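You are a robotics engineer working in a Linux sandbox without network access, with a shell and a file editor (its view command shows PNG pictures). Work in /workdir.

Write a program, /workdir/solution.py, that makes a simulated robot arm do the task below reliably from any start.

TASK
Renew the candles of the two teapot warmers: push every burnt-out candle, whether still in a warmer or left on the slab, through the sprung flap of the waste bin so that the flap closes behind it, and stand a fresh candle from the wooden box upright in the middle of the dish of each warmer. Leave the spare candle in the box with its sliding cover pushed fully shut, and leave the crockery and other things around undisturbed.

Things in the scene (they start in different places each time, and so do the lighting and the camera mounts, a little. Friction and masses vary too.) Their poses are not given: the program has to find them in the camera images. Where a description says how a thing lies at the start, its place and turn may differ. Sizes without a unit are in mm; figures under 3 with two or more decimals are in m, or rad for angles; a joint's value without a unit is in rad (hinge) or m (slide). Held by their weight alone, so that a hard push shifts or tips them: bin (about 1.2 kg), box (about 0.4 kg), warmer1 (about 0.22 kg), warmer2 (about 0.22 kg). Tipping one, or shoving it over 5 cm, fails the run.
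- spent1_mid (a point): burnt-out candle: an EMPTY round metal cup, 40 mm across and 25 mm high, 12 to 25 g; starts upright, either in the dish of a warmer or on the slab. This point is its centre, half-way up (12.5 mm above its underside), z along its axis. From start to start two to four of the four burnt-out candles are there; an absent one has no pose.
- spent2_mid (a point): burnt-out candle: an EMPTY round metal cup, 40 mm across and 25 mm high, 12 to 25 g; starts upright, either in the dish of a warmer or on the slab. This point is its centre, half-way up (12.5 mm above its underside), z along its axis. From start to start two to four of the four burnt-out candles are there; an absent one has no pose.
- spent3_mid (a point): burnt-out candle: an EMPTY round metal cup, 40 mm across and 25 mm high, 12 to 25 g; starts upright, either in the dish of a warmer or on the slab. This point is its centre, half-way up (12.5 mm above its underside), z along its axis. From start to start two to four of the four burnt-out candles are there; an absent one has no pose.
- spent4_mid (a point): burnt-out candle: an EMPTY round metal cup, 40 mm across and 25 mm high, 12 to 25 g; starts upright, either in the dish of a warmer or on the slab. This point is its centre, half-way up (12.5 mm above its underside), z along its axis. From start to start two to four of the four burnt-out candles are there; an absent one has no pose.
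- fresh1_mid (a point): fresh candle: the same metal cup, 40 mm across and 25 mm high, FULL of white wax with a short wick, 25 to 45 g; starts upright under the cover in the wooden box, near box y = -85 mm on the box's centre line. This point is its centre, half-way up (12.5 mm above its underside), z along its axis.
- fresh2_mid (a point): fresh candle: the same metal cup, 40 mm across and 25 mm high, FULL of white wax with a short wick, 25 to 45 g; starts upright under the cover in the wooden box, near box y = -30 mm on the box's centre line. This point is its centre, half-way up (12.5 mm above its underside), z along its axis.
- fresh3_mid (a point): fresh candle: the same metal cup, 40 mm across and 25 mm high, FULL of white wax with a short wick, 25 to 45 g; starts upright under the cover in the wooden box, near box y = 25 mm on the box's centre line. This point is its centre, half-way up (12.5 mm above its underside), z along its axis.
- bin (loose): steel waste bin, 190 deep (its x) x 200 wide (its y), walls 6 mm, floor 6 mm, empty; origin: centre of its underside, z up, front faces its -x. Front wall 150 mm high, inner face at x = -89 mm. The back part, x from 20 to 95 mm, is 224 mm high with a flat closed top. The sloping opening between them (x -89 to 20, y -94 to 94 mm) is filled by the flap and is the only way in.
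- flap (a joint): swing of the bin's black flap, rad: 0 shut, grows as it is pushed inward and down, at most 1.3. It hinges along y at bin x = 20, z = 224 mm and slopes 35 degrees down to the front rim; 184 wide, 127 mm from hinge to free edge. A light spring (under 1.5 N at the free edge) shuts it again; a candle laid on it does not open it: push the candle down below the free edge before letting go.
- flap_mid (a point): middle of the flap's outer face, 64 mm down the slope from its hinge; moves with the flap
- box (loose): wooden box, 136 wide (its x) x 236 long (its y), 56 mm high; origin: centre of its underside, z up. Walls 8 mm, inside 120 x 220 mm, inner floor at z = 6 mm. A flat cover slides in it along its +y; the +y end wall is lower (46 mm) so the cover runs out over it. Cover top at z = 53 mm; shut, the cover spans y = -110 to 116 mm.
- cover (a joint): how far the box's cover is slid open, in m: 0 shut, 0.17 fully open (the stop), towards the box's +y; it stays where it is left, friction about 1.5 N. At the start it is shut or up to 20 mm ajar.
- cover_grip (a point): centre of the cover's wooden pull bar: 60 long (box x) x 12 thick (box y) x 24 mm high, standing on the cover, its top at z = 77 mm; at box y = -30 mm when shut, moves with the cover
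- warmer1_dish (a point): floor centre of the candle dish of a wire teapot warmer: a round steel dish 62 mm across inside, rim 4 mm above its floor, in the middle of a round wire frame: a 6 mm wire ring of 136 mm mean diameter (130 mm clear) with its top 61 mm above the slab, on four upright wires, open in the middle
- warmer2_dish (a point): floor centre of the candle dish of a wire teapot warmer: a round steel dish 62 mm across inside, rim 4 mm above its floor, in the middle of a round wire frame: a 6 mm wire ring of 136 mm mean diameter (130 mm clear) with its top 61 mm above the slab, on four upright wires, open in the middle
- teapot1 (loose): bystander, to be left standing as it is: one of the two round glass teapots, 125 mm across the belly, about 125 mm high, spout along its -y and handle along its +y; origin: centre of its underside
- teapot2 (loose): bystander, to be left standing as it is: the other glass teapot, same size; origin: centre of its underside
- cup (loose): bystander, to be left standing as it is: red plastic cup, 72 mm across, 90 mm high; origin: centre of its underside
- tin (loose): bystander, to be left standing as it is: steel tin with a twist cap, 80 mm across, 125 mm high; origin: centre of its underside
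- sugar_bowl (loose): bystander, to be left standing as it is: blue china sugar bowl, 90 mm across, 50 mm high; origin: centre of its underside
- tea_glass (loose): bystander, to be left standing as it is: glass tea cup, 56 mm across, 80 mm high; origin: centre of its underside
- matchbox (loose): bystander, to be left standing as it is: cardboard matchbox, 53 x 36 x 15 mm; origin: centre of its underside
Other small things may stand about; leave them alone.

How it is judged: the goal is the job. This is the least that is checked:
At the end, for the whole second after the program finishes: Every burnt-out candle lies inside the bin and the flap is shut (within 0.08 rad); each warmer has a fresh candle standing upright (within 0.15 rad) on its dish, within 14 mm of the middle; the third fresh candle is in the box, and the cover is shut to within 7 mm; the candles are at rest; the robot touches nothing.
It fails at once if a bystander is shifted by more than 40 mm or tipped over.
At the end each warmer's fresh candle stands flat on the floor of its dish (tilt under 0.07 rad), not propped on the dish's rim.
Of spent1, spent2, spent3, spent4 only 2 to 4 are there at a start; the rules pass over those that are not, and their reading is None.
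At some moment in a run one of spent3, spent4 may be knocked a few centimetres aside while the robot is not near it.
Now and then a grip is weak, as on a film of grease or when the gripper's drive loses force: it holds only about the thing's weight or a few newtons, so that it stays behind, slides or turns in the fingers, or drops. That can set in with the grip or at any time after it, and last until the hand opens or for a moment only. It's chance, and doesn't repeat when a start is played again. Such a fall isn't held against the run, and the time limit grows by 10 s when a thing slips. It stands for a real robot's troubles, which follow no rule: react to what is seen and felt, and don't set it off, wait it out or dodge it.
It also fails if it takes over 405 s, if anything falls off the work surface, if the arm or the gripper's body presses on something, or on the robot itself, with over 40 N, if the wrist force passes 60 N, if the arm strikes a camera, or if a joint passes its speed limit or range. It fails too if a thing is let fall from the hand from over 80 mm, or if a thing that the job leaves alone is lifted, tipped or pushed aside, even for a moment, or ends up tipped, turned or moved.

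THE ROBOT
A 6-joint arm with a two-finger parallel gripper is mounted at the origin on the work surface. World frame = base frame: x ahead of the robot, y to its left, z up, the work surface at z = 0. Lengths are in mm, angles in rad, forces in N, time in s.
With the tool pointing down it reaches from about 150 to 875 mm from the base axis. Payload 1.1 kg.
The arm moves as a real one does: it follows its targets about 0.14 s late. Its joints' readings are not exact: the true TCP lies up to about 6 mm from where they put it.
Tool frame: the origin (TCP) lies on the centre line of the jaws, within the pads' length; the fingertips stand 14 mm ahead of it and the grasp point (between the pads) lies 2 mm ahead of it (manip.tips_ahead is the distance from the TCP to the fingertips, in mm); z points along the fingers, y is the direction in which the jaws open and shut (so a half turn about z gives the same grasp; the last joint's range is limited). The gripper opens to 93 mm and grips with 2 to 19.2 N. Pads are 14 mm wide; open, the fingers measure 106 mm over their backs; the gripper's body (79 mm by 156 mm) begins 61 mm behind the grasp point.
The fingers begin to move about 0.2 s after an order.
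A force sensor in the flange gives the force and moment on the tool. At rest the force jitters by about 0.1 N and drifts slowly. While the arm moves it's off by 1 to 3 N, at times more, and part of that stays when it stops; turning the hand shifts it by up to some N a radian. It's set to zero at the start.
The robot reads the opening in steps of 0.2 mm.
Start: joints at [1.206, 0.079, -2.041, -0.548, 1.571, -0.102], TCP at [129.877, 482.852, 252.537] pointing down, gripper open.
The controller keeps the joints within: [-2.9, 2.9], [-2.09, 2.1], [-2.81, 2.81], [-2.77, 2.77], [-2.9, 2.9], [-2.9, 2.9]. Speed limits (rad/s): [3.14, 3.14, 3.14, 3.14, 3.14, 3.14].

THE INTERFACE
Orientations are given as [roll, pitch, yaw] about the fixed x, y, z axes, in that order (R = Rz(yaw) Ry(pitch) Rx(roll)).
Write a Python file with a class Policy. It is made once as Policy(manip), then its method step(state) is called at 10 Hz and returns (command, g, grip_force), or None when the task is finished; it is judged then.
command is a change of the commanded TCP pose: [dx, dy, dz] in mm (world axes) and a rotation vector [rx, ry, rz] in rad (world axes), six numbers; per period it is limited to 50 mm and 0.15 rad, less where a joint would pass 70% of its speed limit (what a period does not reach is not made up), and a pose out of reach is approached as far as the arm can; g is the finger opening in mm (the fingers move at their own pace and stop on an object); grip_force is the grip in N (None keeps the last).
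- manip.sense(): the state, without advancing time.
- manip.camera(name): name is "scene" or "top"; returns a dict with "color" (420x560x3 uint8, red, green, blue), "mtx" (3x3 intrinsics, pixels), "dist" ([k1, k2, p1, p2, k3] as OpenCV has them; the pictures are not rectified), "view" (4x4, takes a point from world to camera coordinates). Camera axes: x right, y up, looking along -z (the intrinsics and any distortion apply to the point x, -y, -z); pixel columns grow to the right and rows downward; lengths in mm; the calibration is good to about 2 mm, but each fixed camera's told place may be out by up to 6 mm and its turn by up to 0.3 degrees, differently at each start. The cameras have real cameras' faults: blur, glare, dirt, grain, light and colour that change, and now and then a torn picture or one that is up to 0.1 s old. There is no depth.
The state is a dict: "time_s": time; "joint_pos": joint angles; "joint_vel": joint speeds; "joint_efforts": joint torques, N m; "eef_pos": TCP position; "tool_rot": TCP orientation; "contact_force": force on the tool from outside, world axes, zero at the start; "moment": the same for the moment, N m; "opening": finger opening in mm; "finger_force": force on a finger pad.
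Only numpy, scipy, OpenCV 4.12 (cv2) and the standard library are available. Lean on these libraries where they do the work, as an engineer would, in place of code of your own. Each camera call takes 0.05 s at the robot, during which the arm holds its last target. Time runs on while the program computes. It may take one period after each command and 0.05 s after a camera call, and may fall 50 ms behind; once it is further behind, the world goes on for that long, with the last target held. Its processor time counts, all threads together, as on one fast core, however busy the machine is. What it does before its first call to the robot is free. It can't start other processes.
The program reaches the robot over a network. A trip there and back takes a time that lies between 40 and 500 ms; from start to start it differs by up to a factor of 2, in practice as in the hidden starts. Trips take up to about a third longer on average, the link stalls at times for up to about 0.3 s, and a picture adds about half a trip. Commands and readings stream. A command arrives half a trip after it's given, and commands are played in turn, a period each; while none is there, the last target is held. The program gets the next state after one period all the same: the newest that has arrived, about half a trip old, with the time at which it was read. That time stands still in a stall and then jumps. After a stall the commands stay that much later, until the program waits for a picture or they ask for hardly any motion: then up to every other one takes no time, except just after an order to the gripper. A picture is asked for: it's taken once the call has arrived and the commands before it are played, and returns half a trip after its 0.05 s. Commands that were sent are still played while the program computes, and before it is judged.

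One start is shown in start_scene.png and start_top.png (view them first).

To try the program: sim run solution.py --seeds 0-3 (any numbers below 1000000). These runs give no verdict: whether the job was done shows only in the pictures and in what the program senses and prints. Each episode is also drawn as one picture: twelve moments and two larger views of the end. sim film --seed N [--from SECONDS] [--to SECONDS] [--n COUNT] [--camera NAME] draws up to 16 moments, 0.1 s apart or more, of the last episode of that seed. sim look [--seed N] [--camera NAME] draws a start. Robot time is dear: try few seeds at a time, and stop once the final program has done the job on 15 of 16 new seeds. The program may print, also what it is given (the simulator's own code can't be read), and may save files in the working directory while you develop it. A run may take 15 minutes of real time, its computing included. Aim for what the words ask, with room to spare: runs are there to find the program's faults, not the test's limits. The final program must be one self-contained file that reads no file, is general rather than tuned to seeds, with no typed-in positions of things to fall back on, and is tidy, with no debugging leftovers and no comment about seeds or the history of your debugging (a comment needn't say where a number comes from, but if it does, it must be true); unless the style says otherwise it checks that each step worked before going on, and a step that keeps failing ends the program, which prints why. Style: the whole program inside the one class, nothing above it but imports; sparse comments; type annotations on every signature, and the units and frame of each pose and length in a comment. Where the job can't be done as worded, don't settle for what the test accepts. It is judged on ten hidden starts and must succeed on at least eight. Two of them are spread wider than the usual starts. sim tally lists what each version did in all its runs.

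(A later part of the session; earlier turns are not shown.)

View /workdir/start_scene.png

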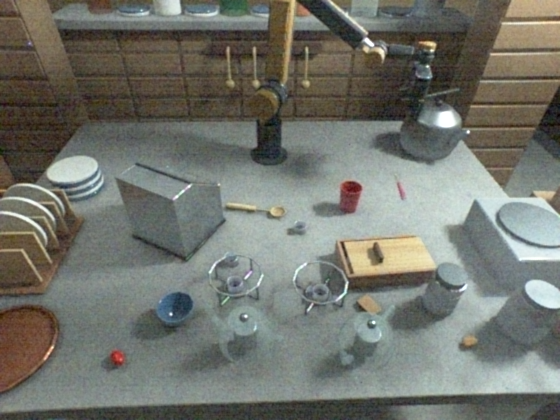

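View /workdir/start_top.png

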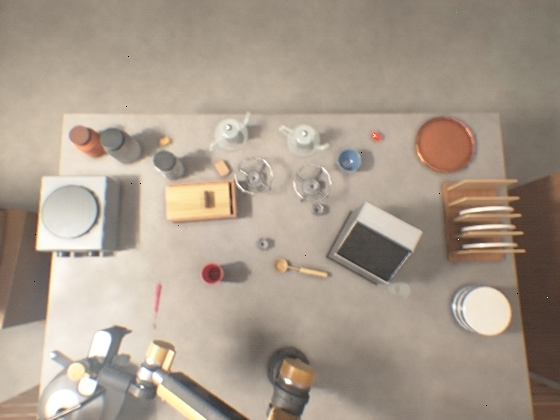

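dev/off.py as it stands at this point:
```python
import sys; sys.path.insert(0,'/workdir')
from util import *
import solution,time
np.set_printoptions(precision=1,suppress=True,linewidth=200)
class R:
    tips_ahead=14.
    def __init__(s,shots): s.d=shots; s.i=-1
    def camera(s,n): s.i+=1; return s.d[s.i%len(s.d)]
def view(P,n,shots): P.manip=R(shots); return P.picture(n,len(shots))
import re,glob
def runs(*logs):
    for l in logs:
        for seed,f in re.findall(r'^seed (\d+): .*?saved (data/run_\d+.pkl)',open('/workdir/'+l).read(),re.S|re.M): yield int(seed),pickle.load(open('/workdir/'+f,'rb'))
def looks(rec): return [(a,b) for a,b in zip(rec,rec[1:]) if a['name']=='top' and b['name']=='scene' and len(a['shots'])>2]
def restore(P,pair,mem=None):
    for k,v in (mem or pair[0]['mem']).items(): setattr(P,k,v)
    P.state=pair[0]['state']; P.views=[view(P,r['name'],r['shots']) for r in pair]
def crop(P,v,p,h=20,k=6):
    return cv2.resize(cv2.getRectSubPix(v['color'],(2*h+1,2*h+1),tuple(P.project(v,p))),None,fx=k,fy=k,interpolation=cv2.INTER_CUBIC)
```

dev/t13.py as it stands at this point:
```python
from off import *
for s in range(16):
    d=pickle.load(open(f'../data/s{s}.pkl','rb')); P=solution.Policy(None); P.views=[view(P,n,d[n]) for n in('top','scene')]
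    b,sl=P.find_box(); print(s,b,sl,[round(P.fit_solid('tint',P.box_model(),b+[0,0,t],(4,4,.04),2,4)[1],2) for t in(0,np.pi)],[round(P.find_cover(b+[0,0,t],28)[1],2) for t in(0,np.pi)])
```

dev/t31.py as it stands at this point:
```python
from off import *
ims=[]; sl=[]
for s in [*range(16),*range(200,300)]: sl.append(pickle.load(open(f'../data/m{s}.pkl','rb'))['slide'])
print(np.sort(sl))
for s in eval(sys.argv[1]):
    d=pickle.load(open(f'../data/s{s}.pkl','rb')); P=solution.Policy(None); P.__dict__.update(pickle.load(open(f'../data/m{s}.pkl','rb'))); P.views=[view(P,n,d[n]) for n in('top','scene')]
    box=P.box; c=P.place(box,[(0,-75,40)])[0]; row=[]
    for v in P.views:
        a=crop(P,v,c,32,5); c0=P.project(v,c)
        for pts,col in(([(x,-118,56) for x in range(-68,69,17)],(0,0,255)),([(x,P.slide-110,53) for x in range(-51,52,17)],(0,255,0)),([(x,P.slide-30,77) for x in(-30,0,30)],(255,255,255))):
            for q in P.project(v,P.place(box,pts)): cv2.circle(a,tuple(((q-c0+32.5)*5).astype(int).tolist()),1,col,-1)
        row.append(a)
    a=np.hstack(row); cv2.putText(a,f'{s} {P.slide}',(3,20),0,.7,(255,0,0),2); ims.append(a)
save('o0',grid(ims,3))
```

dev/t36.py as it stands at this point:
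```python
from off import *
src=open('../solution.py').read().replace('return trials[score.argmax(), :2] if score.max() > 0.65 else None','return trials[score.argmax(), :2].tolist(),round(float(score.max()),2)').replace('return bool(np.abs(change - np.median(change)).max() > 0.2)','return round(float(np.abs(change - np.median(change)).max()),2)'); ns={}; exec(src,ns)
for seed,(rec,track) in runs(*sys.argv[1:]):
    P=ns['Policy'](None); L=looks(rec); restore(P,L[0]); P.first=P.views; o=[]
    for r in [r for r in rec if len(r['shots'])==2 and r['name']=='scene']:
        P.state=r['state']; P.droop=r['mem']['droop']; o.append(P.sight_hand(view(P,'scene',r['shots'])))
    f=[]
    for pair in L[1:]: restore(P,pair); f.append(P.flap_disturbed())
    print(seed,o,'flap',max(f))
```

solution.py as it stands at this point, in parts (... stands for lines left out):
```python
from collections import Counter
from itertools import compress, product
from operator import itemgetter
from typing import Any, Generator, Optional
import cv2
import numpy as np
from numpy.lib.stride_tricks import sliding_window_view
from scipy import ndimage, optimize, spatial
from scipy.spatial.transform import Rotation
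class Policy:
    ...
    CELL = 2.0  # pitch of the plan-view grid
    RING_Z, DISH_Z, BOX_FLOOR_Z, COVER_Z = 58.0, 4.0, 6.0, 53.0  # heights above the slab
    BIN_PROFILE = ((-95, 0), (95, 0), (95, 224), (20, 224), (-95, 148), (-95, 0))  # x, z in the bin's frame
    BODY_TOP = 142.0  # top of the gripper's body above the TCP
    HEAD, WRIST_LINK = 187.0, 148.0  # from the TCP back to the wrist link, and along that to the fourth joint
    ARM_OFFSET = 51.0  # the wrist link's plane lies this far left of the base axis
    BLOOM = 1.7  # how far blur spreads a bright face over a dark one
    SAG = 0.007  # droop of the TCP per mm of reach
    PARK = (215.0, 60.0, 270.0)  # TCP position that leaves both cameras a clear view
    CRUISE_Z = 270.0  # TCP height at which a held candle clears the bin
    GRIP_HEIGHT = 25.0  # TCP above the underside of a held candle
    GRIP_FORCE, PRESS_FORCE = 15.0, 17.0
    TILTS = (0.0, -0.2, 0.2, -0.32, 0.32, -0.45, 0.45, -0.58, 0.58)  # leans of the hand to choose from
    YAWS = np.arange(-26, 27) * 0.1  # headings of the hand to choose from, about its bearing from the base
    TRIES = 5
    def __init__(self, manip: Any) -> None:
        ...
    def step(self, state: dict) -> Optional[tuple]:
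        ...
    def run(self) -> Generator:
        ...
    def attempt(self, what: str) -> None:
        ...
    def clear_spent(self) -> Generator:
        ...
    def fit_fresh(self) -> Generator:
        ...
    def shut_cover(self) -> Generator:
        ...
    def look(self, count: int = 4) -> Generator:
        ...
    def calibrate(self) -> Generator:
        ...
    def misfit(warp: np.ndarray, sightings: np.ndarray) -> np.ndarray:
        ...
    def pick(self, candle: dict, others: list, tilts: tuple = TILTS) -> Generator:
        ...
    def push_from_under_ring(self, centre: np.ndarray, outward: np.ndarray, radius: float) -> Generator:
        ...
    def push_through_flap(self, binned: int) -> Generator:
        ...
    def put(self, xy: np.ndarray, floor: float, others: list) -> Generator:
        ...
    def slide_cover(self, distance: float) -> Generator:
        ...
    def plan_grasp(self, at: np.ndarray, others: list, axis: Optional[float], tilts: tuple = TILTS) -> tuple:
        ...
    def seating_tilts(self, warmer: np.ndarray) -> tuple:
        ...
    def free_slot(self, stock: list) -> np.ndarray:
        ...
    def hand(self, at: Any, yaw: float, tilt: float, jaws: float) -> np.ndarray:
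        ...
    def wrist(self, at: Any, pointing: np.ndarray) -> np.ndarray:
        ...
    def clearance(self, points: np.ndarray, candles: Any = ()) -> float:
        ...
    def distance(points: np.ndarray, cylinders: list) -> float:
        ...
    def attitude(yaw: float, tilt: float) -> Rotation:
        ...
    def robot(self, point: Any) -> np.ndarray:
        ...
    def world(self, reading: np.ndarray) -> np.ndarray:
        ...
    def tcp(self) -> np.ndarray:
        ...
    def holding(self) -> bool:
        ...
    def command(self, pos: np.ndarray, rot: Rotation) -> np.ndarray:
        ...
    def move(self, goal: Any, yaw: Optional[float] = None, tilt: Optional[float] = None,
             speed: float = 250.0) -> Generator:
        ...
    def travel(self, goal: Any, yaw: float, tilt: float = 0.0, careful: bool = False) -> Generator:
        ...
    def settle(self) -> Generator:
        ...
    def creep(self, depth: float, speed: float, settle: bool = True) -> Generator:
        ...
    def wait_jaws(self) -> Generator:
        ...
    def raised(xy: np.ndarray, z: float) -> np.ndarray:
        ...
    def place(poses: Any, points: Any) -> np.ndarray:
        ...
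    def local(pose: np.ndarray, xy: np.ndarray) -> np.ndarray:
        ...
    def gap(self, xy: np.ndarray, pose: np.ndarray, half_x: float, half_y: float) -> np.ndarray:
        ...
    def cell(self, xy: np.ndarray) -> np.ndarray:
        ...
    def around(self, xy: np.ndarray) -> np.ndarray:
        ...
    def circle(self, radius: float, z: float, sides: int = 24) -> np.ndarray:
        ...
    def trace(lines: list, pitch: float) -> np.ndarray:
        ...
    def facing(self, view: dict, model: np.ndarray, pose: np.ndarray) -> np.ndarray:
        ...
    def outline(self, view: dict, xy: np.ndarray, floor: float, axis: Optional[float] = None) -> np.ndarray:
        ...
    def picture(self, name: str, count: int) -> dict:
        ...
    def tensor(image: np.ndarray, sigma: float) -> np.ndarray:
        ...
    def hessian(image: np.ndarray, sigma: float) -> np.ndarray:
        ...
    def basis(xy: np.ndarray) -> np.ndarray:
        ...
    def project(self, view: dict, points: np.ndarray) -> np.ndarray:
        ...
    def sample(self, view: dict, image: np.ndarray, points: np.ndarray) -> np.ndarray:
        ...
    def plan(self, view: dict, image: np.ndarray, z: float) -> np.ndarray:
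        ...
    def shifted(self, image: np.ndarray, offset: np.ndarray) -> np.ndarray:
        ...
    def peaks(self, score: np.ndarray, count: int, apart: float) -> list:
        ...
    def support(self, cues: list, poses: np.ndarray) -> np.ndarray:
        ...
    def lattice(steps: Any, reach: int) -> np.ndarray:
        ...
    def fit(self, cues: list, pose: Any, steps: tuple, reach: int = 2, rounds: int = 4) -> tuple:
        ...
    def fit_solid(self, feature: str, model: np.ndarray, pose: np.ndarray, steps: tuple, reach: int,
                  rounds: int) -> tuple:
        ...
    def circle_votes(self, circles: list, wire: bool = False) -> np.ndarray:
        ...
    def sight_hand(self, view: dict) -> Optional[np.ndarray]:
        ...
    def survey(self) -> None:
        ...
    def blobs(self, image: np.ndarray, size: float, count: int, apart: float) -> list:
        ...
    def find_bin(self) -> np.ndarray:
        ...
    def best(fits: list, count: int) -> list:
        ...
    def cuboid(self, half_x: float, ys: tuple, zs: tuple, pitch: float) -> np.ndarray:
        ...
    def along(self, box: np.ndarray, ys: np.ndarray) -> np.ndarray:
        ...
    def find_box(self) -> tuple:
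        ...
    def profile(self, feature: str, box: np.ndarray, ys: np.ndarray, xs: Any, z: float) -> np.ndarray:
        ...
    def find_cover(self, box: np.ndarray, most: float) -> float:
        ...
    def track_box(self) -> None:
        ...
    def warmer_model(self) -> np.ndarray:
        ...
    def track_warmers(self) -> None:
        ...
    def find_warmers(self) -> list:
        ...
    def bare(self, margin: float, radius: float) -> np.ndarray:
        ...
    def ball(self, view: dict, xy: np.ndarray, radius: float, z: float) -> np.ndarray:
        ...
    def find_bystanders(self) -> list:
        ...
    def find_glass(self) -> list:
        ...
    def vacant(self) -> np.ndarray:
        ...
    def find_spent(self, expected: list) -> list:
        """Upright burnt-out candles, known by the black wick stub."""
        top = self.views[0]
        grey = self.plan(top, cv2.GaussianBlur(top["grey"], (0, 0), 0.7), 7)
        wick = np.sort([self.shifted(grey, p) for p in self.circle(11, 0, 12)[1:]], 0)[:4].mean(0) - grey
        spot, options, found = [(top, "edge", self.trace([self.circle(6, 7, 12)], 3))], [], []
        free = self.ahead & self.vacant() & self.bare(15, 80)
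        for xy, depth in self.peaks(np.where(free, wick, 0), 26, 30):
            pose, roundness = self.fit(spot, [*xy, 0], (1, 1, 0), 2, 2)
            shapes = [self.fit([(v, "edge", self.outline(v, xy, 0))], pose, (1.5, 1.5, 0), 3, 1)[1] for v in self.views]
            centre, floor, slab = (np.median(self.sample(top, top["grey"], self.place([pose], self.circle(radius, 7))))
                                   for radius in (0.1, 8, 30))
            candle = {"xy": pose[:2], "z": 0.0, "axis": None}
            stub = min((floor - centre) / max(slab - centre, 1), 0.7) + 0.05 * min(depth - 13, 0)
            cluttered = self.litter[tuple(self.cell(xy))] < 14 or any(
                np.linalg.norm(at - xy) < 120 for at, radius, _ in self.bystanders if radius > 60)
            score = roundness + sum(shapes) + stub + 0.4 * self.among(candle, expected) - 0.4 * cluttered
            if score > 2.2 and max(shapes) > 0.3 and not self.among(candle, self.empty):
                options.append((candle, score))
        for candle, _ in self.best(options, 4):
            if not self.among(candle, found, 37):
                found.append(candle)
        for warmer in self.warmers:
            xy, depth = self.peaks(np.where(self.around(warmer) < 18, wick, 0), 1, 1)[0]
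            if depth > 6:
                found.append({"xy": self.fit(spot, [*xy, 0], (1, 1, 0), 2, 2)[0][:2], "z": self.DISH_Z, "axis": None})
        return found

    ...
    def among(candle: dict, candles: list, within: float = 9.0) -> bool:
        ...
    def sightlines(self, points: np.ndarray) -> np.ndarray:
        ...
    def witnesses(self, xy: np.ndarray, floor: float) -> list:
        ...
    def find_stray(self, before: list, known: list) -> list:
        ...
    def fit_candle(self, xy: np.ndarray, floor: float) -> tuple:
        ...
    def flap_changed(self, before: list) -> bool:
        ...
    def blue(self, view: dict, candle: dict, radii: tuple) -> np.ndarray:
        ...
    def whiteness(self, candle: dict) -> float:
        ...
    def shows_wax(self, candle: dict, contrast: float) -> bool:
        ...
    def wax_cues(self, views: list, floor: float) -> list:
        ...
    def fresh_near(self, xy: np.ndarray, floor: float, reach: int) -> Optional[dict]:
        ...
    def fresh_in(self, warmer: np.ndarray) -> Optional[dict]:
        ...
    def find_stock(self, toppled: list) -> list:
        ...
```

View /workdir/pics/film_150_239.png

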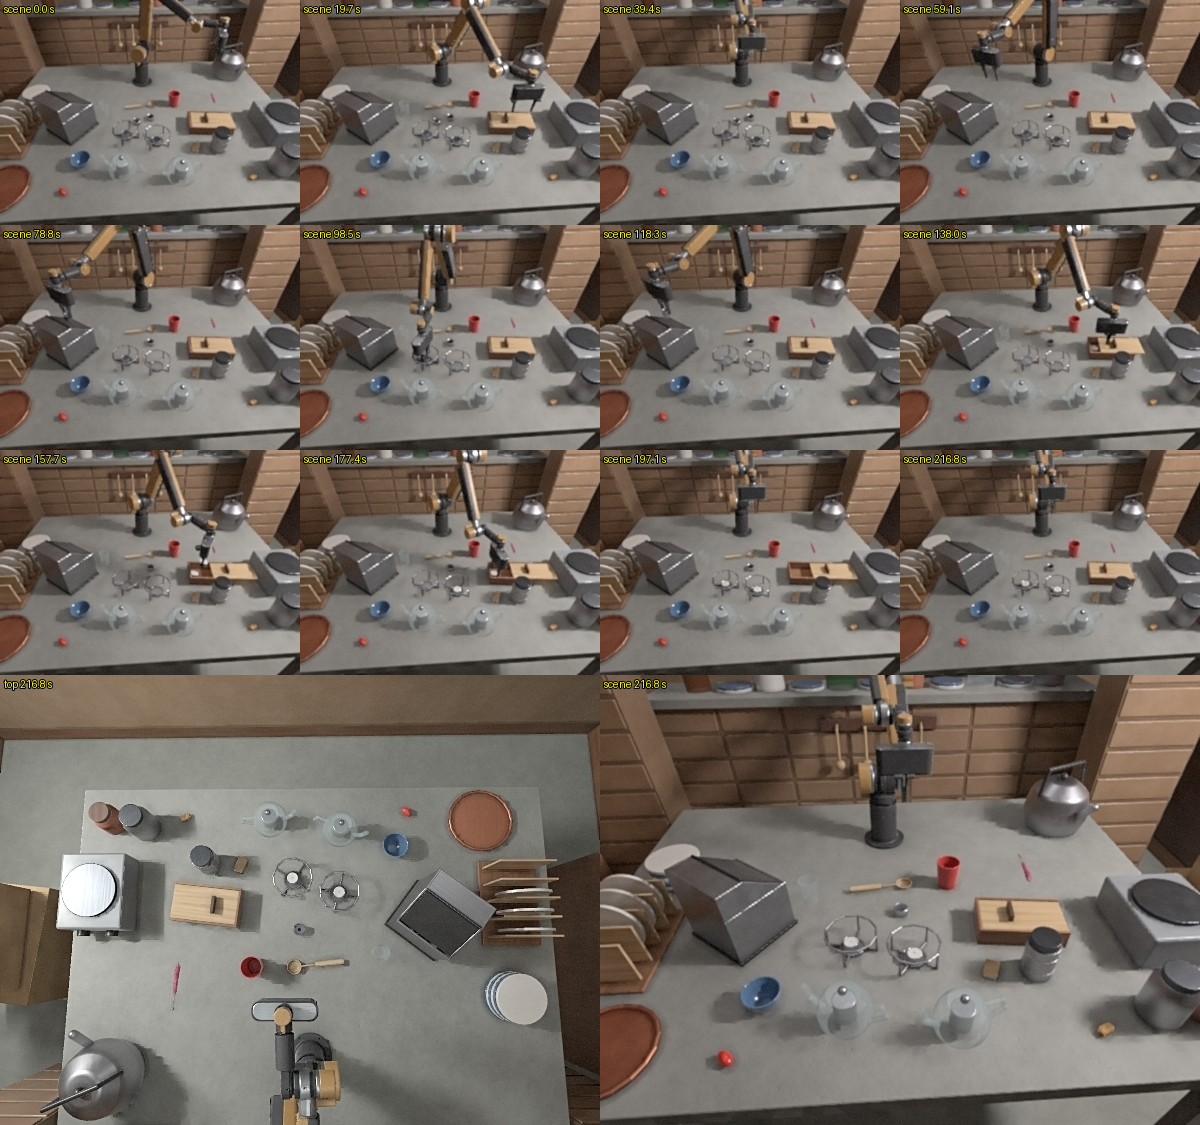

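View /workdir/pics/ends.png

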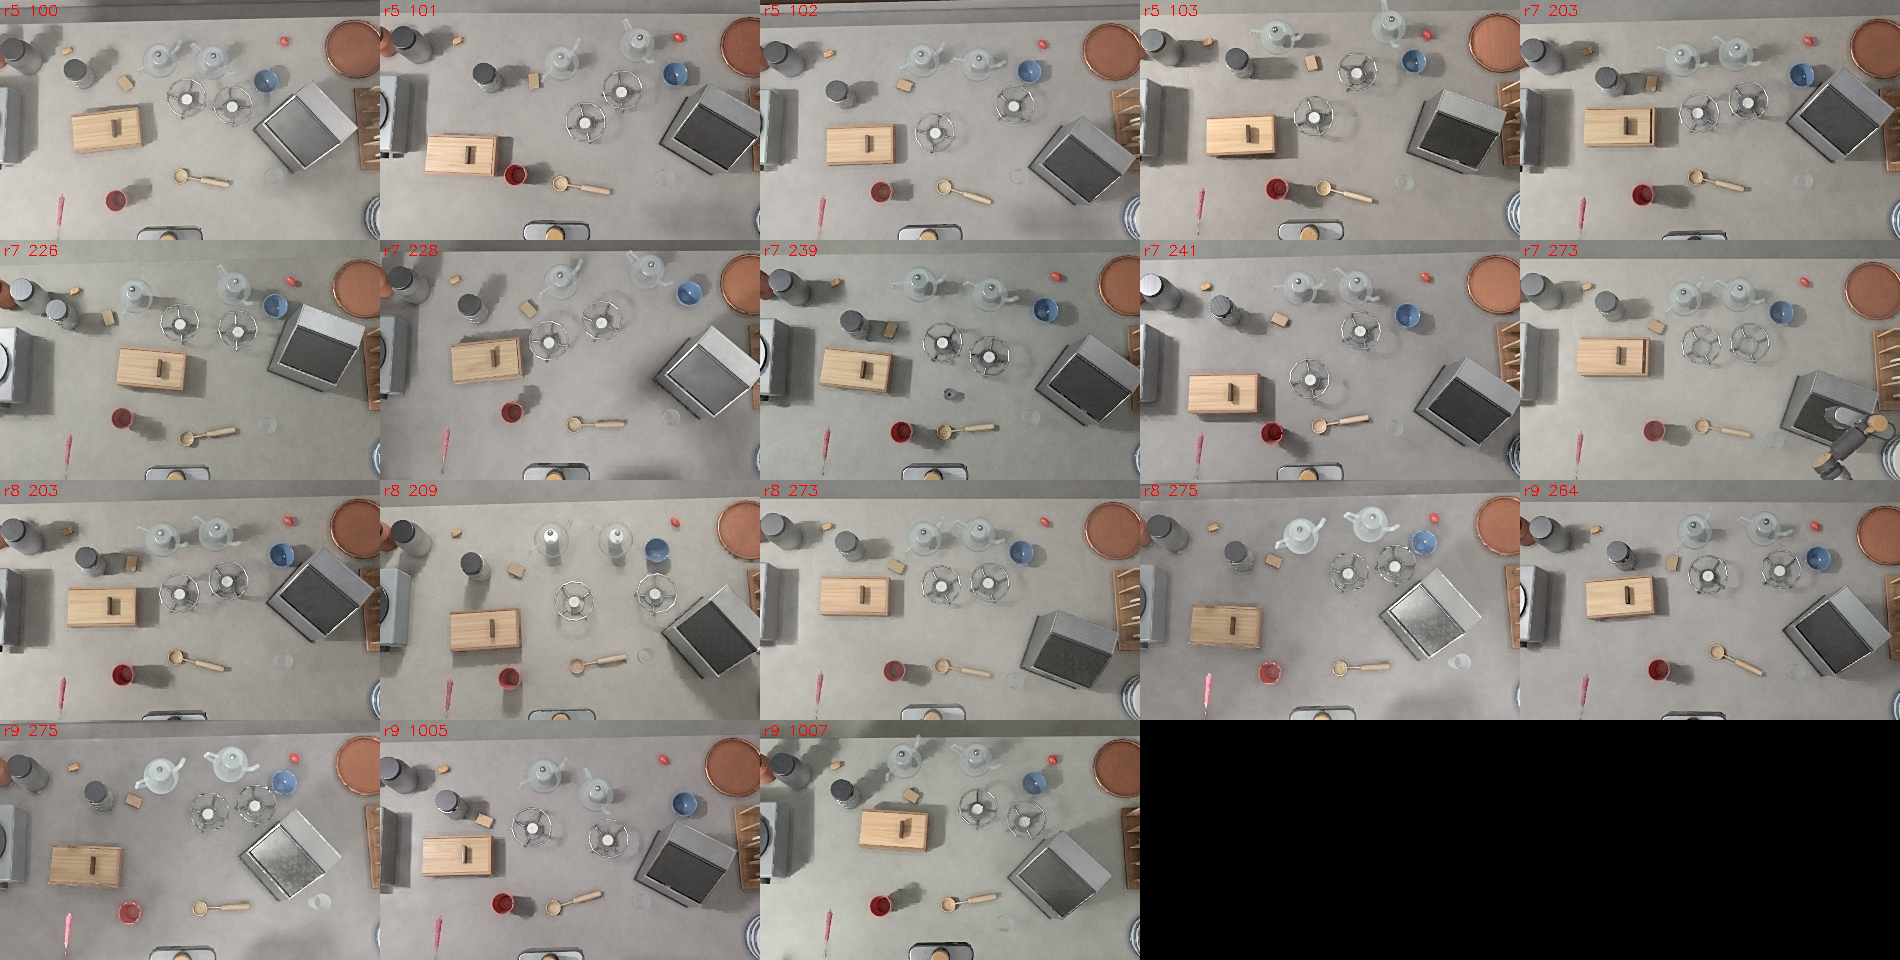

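```bash
cd /workdir/dev; cat > t41.py <<'E'
from off import *
from multiprocessing import Pool
def one(s):
    d=pickle.load(open(f'../data/s{s}.pkl','rb')); P=solution.Policy(None); P.__dict__.update(pickle.load(open(f'../data/m{s}.pkl','rb'))); P.views=[view(P,n,d[n]) for n in('top','scene')]
    c=P.find_spent([]); v=P.views[1]; im=P.plan(v,v['color'],12); im=(im*150/np.median(im[150:300,220:440])).copy()
    for a in c: cv2.circle(im,tuple(P.cell(a['xy'])[::-1].tolist()),17,(255,0,0),1)
    im=im[125:315,220:490].copy(); cv2.putText(im,str(s),(3,184),0,.5,(0,0,255),1); return im,s,[a['xy'] for a in c if a['z']==0]
R=Pool(4).map(one,[*range(16),*range(200,300),1005,1007]); pickle.dump({r[1]:r[2] for r in R},open('found.pkl','wb'))
save('o0',grid([r[0] for r in R[:63]],7)); save('o1',grid([r[0] for r in R[63:]],7))
E
OMP_NUM_THREADS=1 python3 t41.py
```

View /workdir/pics/o0.png

View /workdir/pics/o1.png

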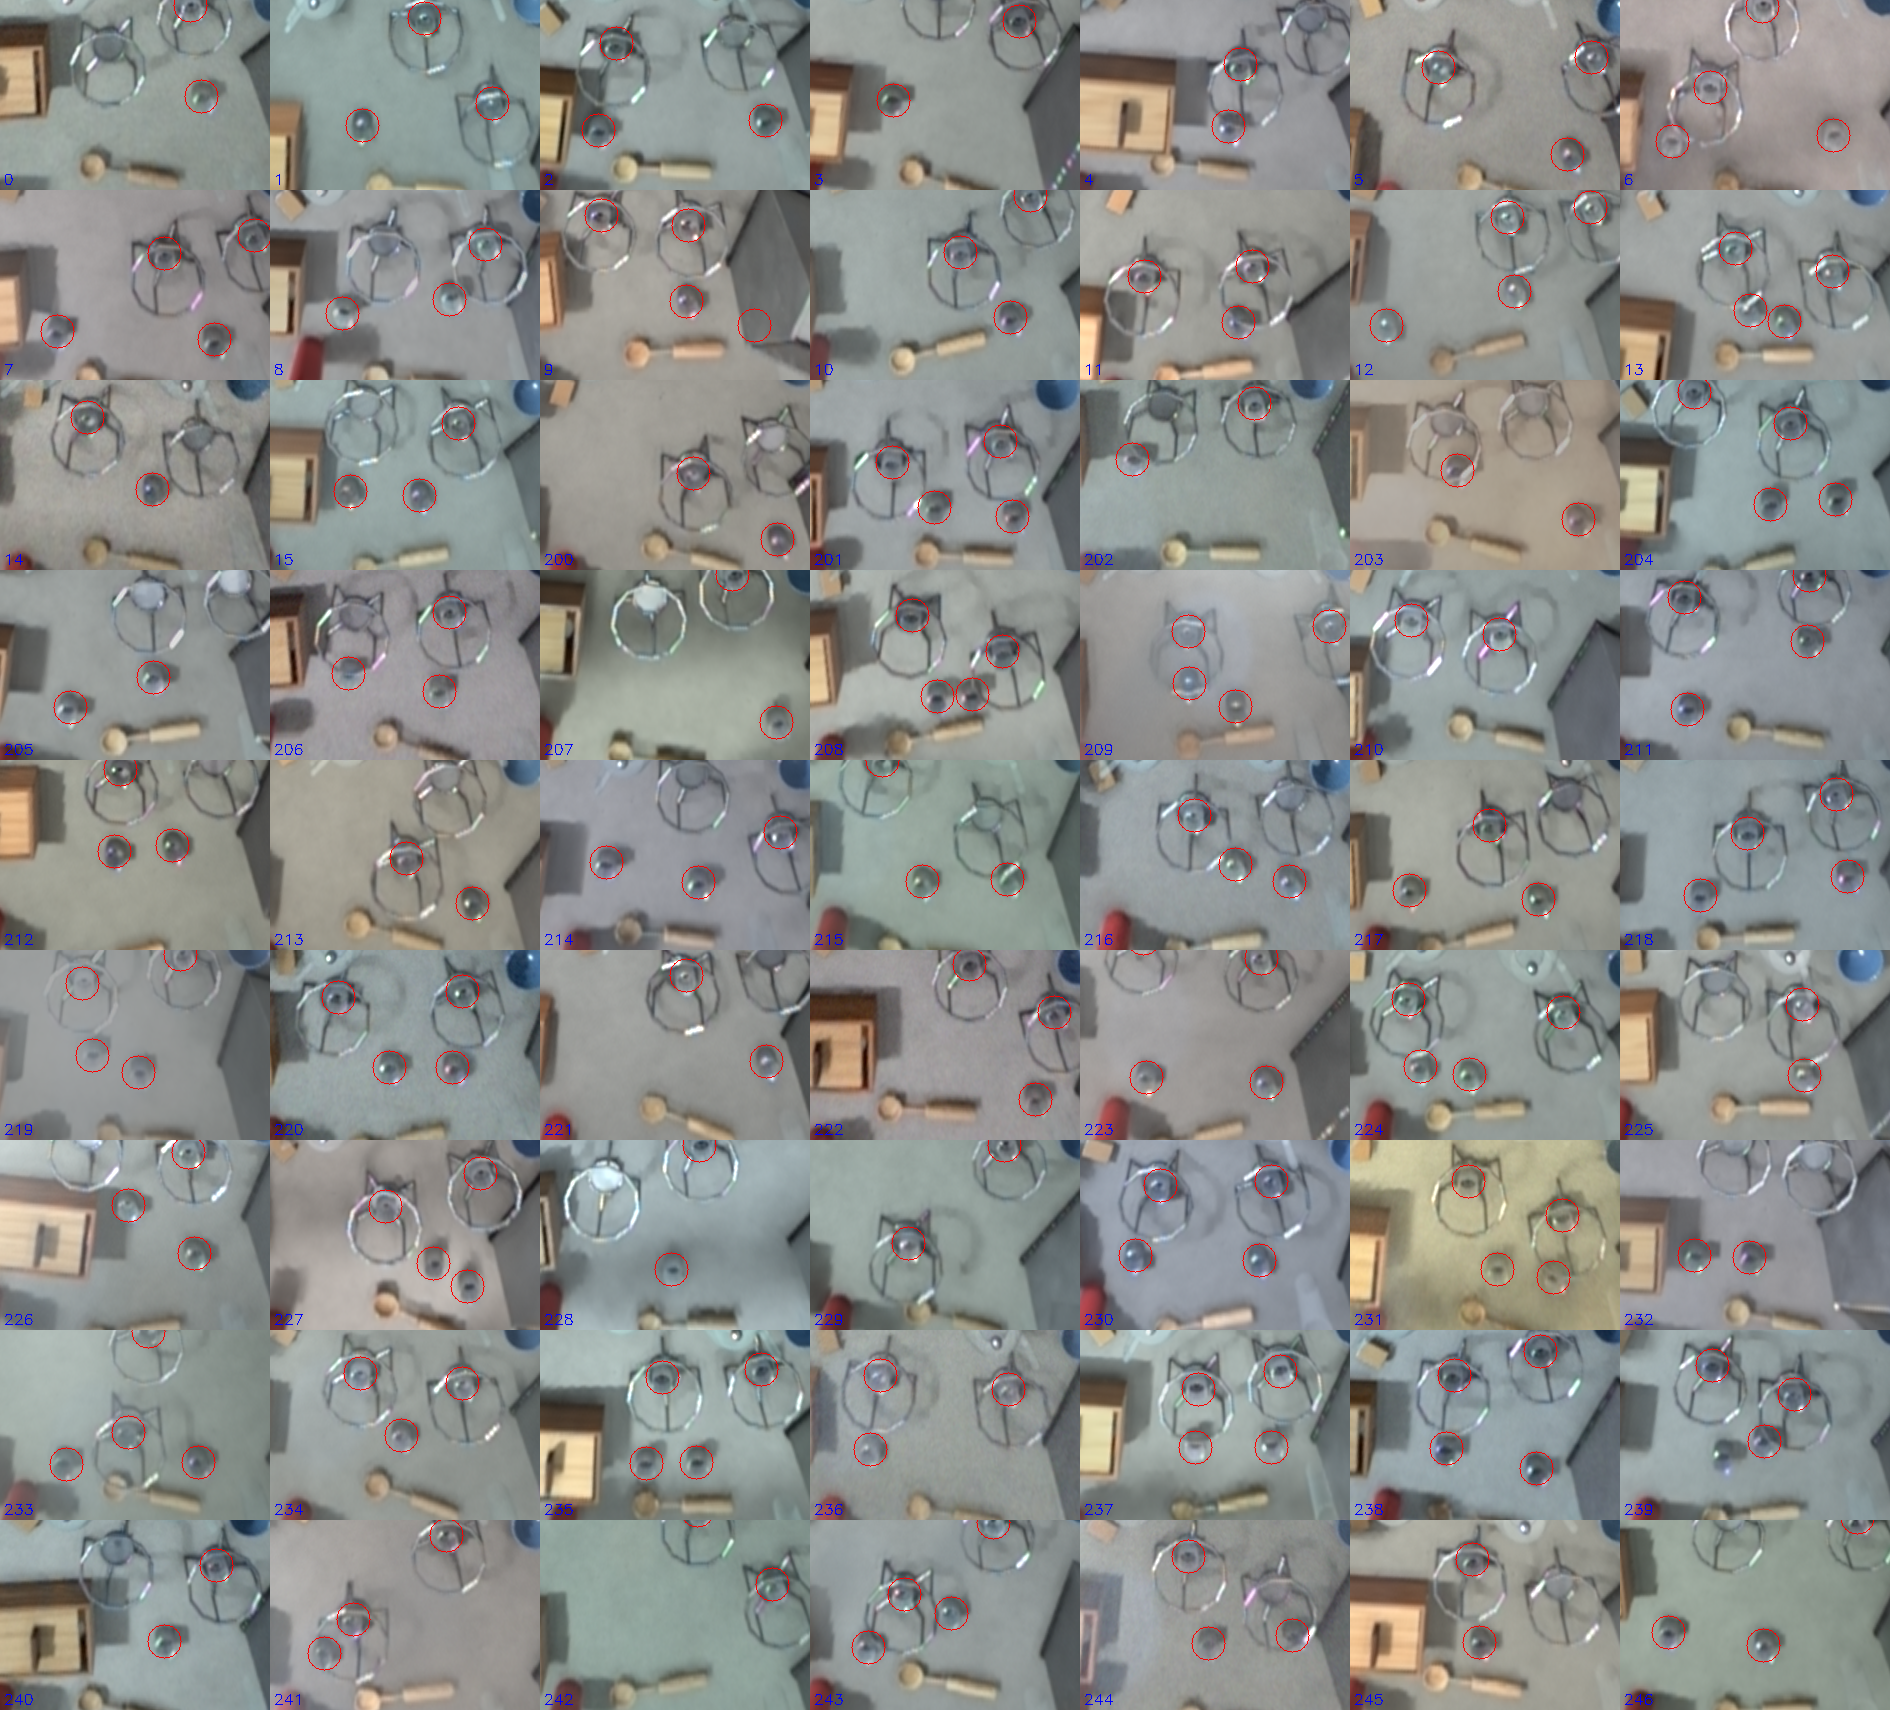

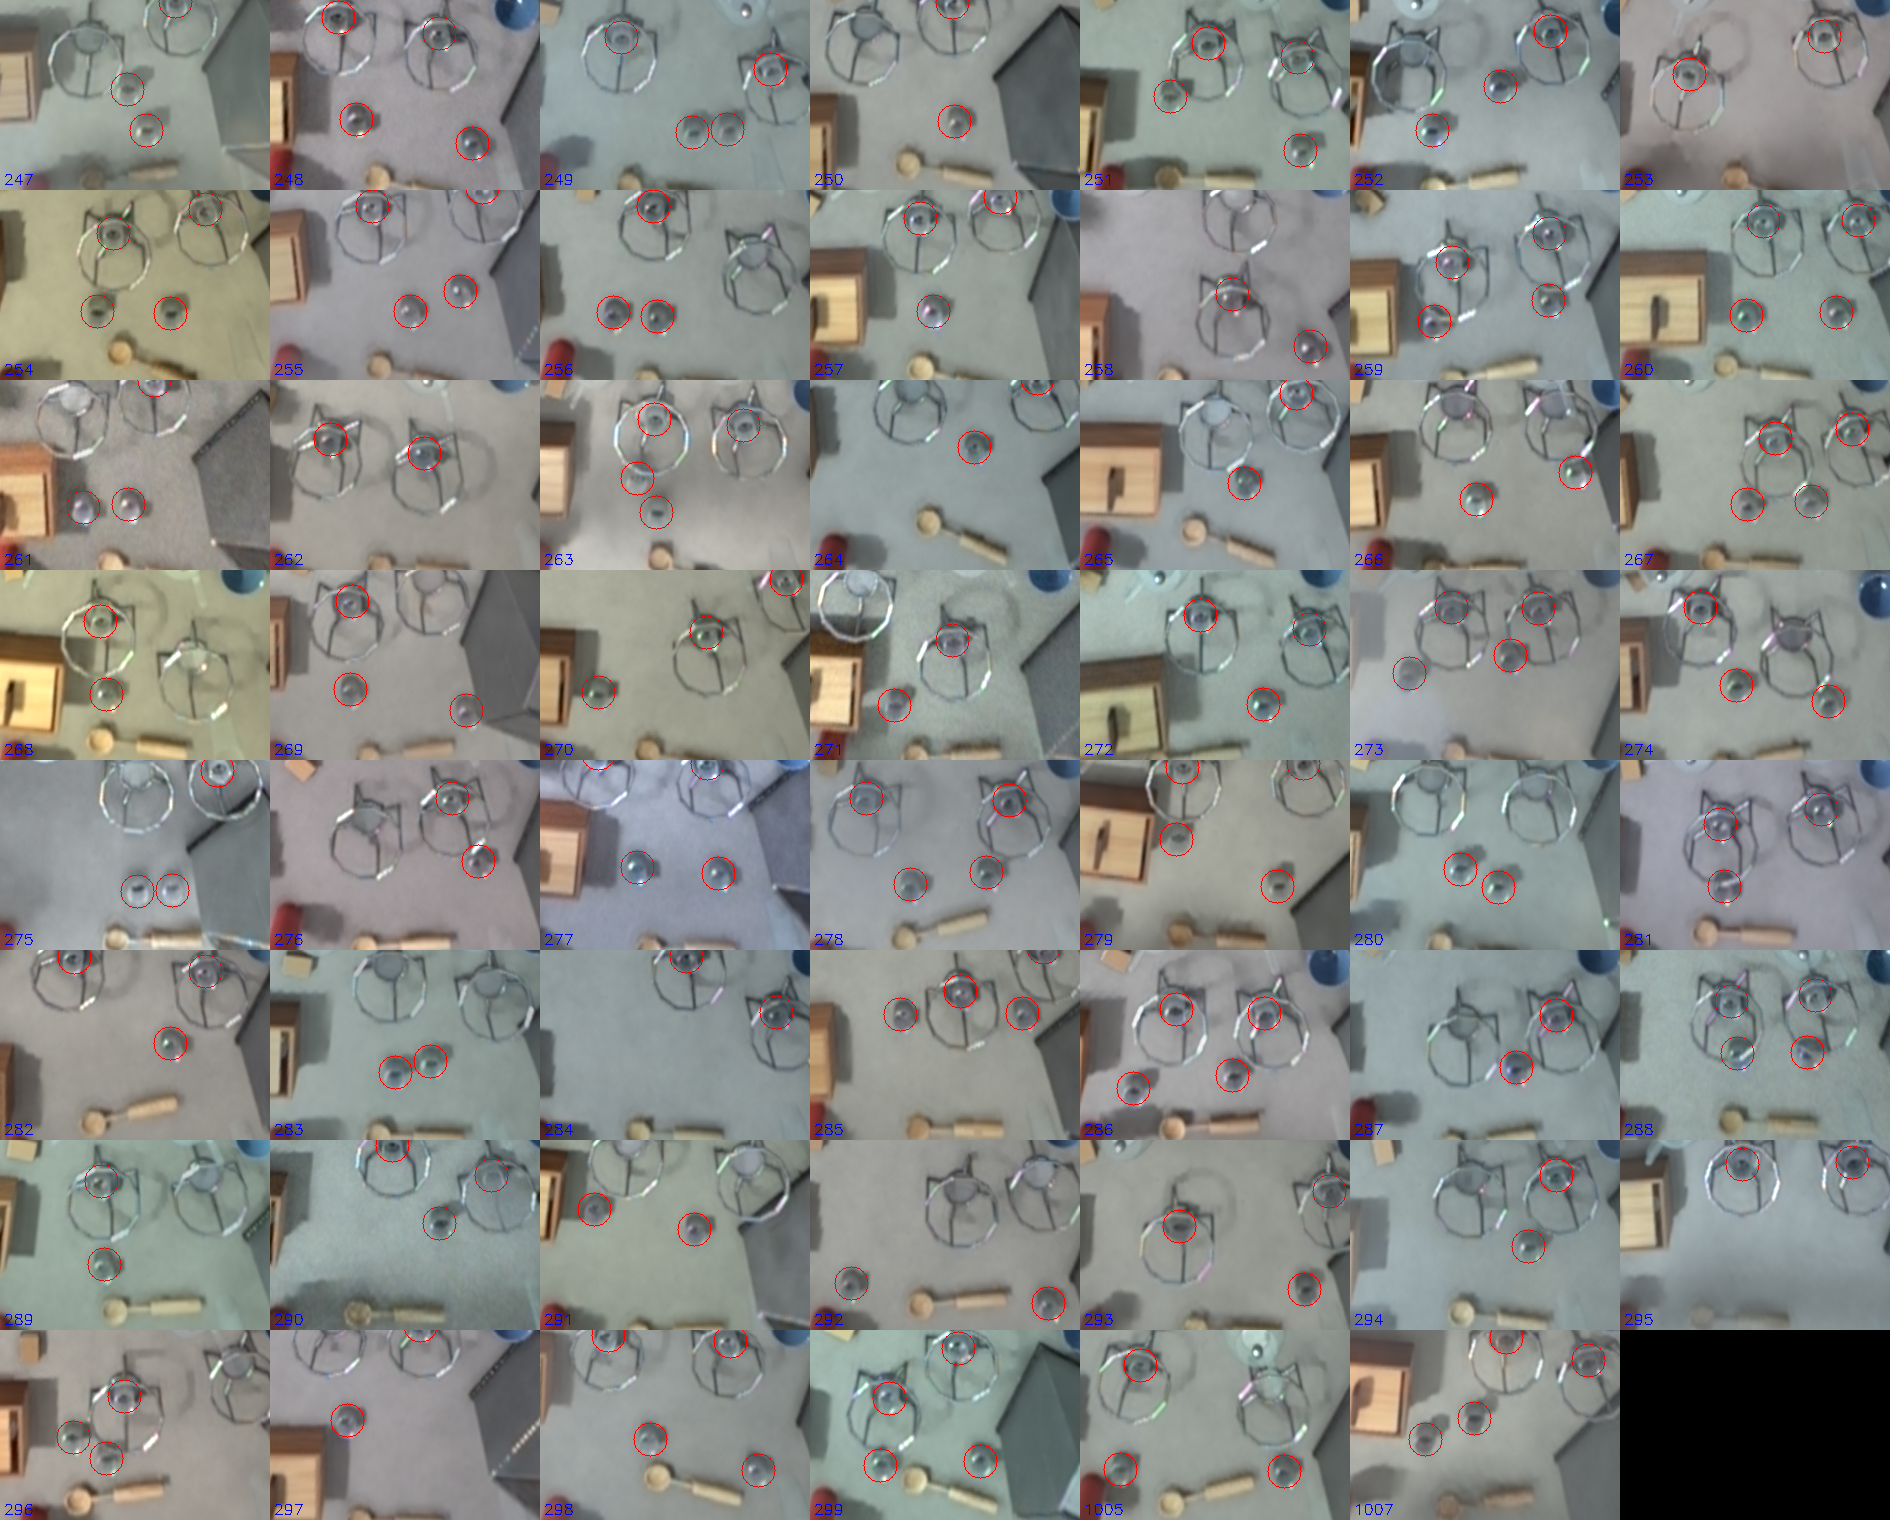

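```bash
cd /workdir/dev; cat > t42.py <<'E'
from off import *
from multiprocessing import Pool
src=open('../solution.py').read()
def ins(before,code):
    global src
    assert src.count(before)==1,before
    ind=re.search(r'( *)'+re.escape(before),src).group(1); src=src.replace(before,code+'\n'+ind+before)
ins('if score > 2.2 and',"self.o.append((score,depth,roundness,*shapes,stub,cluttered,*pose[:2]))")
ns={}; exec(src,ns); F=pickle.load(open('found.pkl','rb'))
def one(s):
    d=pickle.load(open(f'../data/s{s}.pkl','rb')); P=ns['Policy'](None); P.__dict__.update(pickle.load(open(f'../data/m{s}.pkl','rb'))); P.views=[view(P,n,d[n]) for n in('top','scene')]
    v=P.views[0]; v['grey']=v['grey']+float(sys.argv[1])*np.maximum(v['grey']-205,0); v['edge']=P.tensor(v['grey'],.8)
    P.o=[]; P.d=[]; P.find_spent([]); sc=P.views[1]; R=[]
    for o in P.o:
        xy=np.array(o[-2:]); dist=min([np.linalg.norm(xy-f) for f in F[s]]+[999]); lab=dist<6 or (s==239 and abs(xy[0]-435)<25 and abs(xy[1]-35)<20 and o[0]>1.7)
        if o[0]>1.4 and (lab or dist>37):
            e=[P.fit([(sc,f,P.trace([P.circle(r,z,12)],3))],[*xy,0],(1.5,1.5,0),3,1)[1] for f,r,z in(('edge',9,12),('faint',9,12),('edge',12,7),('faint',20.5,25))]
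            R.append((s,lab,*o,*e))
    return R
R=np.array([r for a in Pool(4).map(one,list(F)) for r in a],float); np.save('feat.npy',R)
np.set_printoptions(precision=2); T=R[R[:,1]>0]; N=R[R[:,1]==0]; print(len(T),len(N))
print(T[T[:,2].argsort()[:7]]); print(N[(-N[:,2]).argsort()[:7]])
for k in range(11,15):
    print(k,np.percentile(T[:,k],[1,10,50]),np.percentile(N[:,k],[50,90,99]),[ (w,np.sort(T[:,2]+w*T[:,k])[:3].round(2).tolist(),np.sort(N[:,2]+w*N[:,k])[-3:].round(2).tolist()) for w in(.5,1)])
E
OMP_NUM_THREADS=1 python3 t42.py 0;OMP_NUM_THREADS=1 python3 t42.py 1.5
```

```text
182 192
[[ 202.      1.      2.34   29.52    1.19    0.49    0.11    0.55    0.    523.    135.5     0.94    1.35    0.81    0.26]
 [   2.      1.      2.36   18.61    0.96    0.29    0.41    0.7     0.    420.5   123.      1.08    1.58    0.38    0.68]
 [ 232.      1.      2.37   26.46    1.06    0.43    0.18    0.7     0.    450.     91.      0.99    1.45    0.76    0.36]
 [ 254.      1.      2.43    8.15    0.73    0.85    0.64    0.21    0.    437.     45.5     0.99    1.56    0.74    0.94]
 [ 270.      1.      2.51   23.8     1.04    0.36    0.41    0.7     0.    436.    123.5     0.96    1.5     0.54    0.88]
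 [ 228.      1.      2.58   27.58    1.18    0.47    0.23    0.7     0.    421.    -22.5     1.08    1.68    0.79    0.22]
 [ 211.      1.      2.6    13.55    0.92    0.84    0.48    0.36    0.    538.   -134.      0.5     0.67    0.47    0.63]]
[[ 233.      0.      2.11   20.01    0.94    0.13    0.34    0.7     0.    412.5   -56.      0.12    0.23    0.14    0.44]
 [ 228.      0.      2.03   12.22    0.83    0.15    0.47    0.58    0.    663.    153.      0.04    0.02    0.08    0.18]
 [   4.      0.      1.95   20.      0.92    0.12    0.3     0.61    0.    609.   -143.5     0.2     0.21    0.12    0.79]
 [ 208.      0.      1.94   38.06    1.21    0.36    0.22    0.55    1.    332.5    28.      0.18    0.12    0.12    0.38]
 [   1.      0.      1.94   42.5     1.11    0.51    0.21    0.51    1.    702.5   224.      0.31    0.52    0.09   -0.05]
 [ 215.      0.      1.92   40.26    1.36    0.21   -0.07    0.43    0.    269.   -100.      0.12    0.28    0.08    0.13]
 [ 233.      0.      1.92   59.13    1.2     0.11   -0.09    0.7     0.    363.5   -24.5     0.18    0.17    0.47    0.19]]
11 [0.15 0.39 0.76] [0.18 0.47 0.78] [(0.5, [2.82, 2.85, 2.87], [2.09, 2.17, 2.17]), (1, [3.0, 3.08, 3.1], [2.37, 2.44, 2.58])]
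12 [0.21 0.51 1.04] [0.3  0.77 1.1 ] [(0.5, [2.91, 2.94, 3.01], [2.22, 2.22, 2.27]), (1, [3.09, 3.14, 3.22], [2.75, 2.77, 2.79])]
13 [0.09 0.25 0.46] [0.16 0.47 0.84] [(0.5, [2.56, 2.75, 2.75], [2.16, 2.17, 2.18]), (1, [2.75, 2.92, 3.05], [2.4, 2.52, 2.59])]
14 [0.14 0.37 0.58] [0.25 0.63 0.89] [(0.5, [2.48, 2.55, 2.69], [2.21, 2.32, 2.34]), (1, [2.61, 2.74, 2.8], [2.6, 2.63, 2.74])]
183 272
[[ 202.      1.      2.34   29.52    1.19    0.49    0.11    0.55    0.    523.    135.5     0.94    1.35    0.81    0.26]
 [   2.      1.      2.36   18.61    0.96    0.29    0.41    0.7     0.    420.5   123.      1.08    1.58    0.38    0.68]
 [ 232.      1.      2.37   26.46    1.06    0.43    0.18    0.7     0.    450.     91.      0.99    1.45    0.76    0.36]
 [ 254.      1.      2.43    8.15    0.73    0.85    0.64    0.21    0.    437.     45.5     0.99    1.56    0.74    0.94]
 [ 270.      1.      2.51   23.8     1.04    0.36    0.41    0.7     0.    436.    123.5     0.96    1.5     0.54    0.88]
 [ 228.      1.      2.58   27.58    1.18    0.47    0.23    0.7     0.    421.    -22.5     1.08    1.68    0.79    0.22]
 [ 211.      1.      2.6    13.55    0.92    0.84    0.48    0.36    0.    538.   -134.      0.5     0.67    0.47    0.63]]
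[[ 233.      0.      2.23   35.92    1.04    0.27    0.33    0.59    0.    412.5   -55.5     0.1     0.13    0.13    0.42]
 [ 237.      0.      2.13   21.73    0.85    0.21    0.38    0.68    0.    666.   -227.      0.19    0.5     0.23    0.36]
 [ 239.      0.      2.1    48.68    1.21    0.32    0.55    0.42    1.    792.   -190.      0.08    0.27    0.12    0.69]
 [ 233.      0.      2.04   25.23    1.22    0.02    0.27    0.53    0.    615.    -85.5     0.24    0.29    0.21    0.6 ]
 [ 228.      0.      2.03   12.22    0.83    0.15    0.47    0.58    0.    663.    153.      0.04    0.02    0.08    0.18]
 [ 243.      0.      2.     26.21    0.93    0.5     0.44    0.14    0.    563.    -24.      0.14    0.43    0.25    0.82]
 [ 233.      0.      2.     58.91    1.51    0.14   -0.15    0.5     0.    323.5  -172.      0.13    0.22    0.09    0.11]]
11 [0.13 0.38 0.77] [0.16 0.45 0.72] [(0.5, [2.82, 2.85, 2.87], [2.2, 2.22, 2.28]), (1, [3.0, 3.1, 3.1], [2.33, 2.37, 2.61])]
12 [0.21 0.51 1.05] [0.29 0.68 1.05] [(0.5, [2.91, 2.94, 3.01], [2.29, 2.3, 2.38]), (1, [3.09, 3.2, 3.22], [2.72, 2.75, 2.82])]
13 [0.09 0.25 0.45] [0.15 0.44 0.83] [(0.5, [2.56, 2.75, 2.75], [2.2, 2.24, 2.3]), (1, [2.75, 2.92, 3.05], [2.38, 2.49, 2.62])]
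14 [0.15 0.37 0.58] [0.24 0.57 0.89] [(0.5, [2.48, 2.55, 2.69], [2.41, 2.44, 2.45]), (1, [2.61, 2.74, 2.8], [2.74, 2.79, 2.83])]
```

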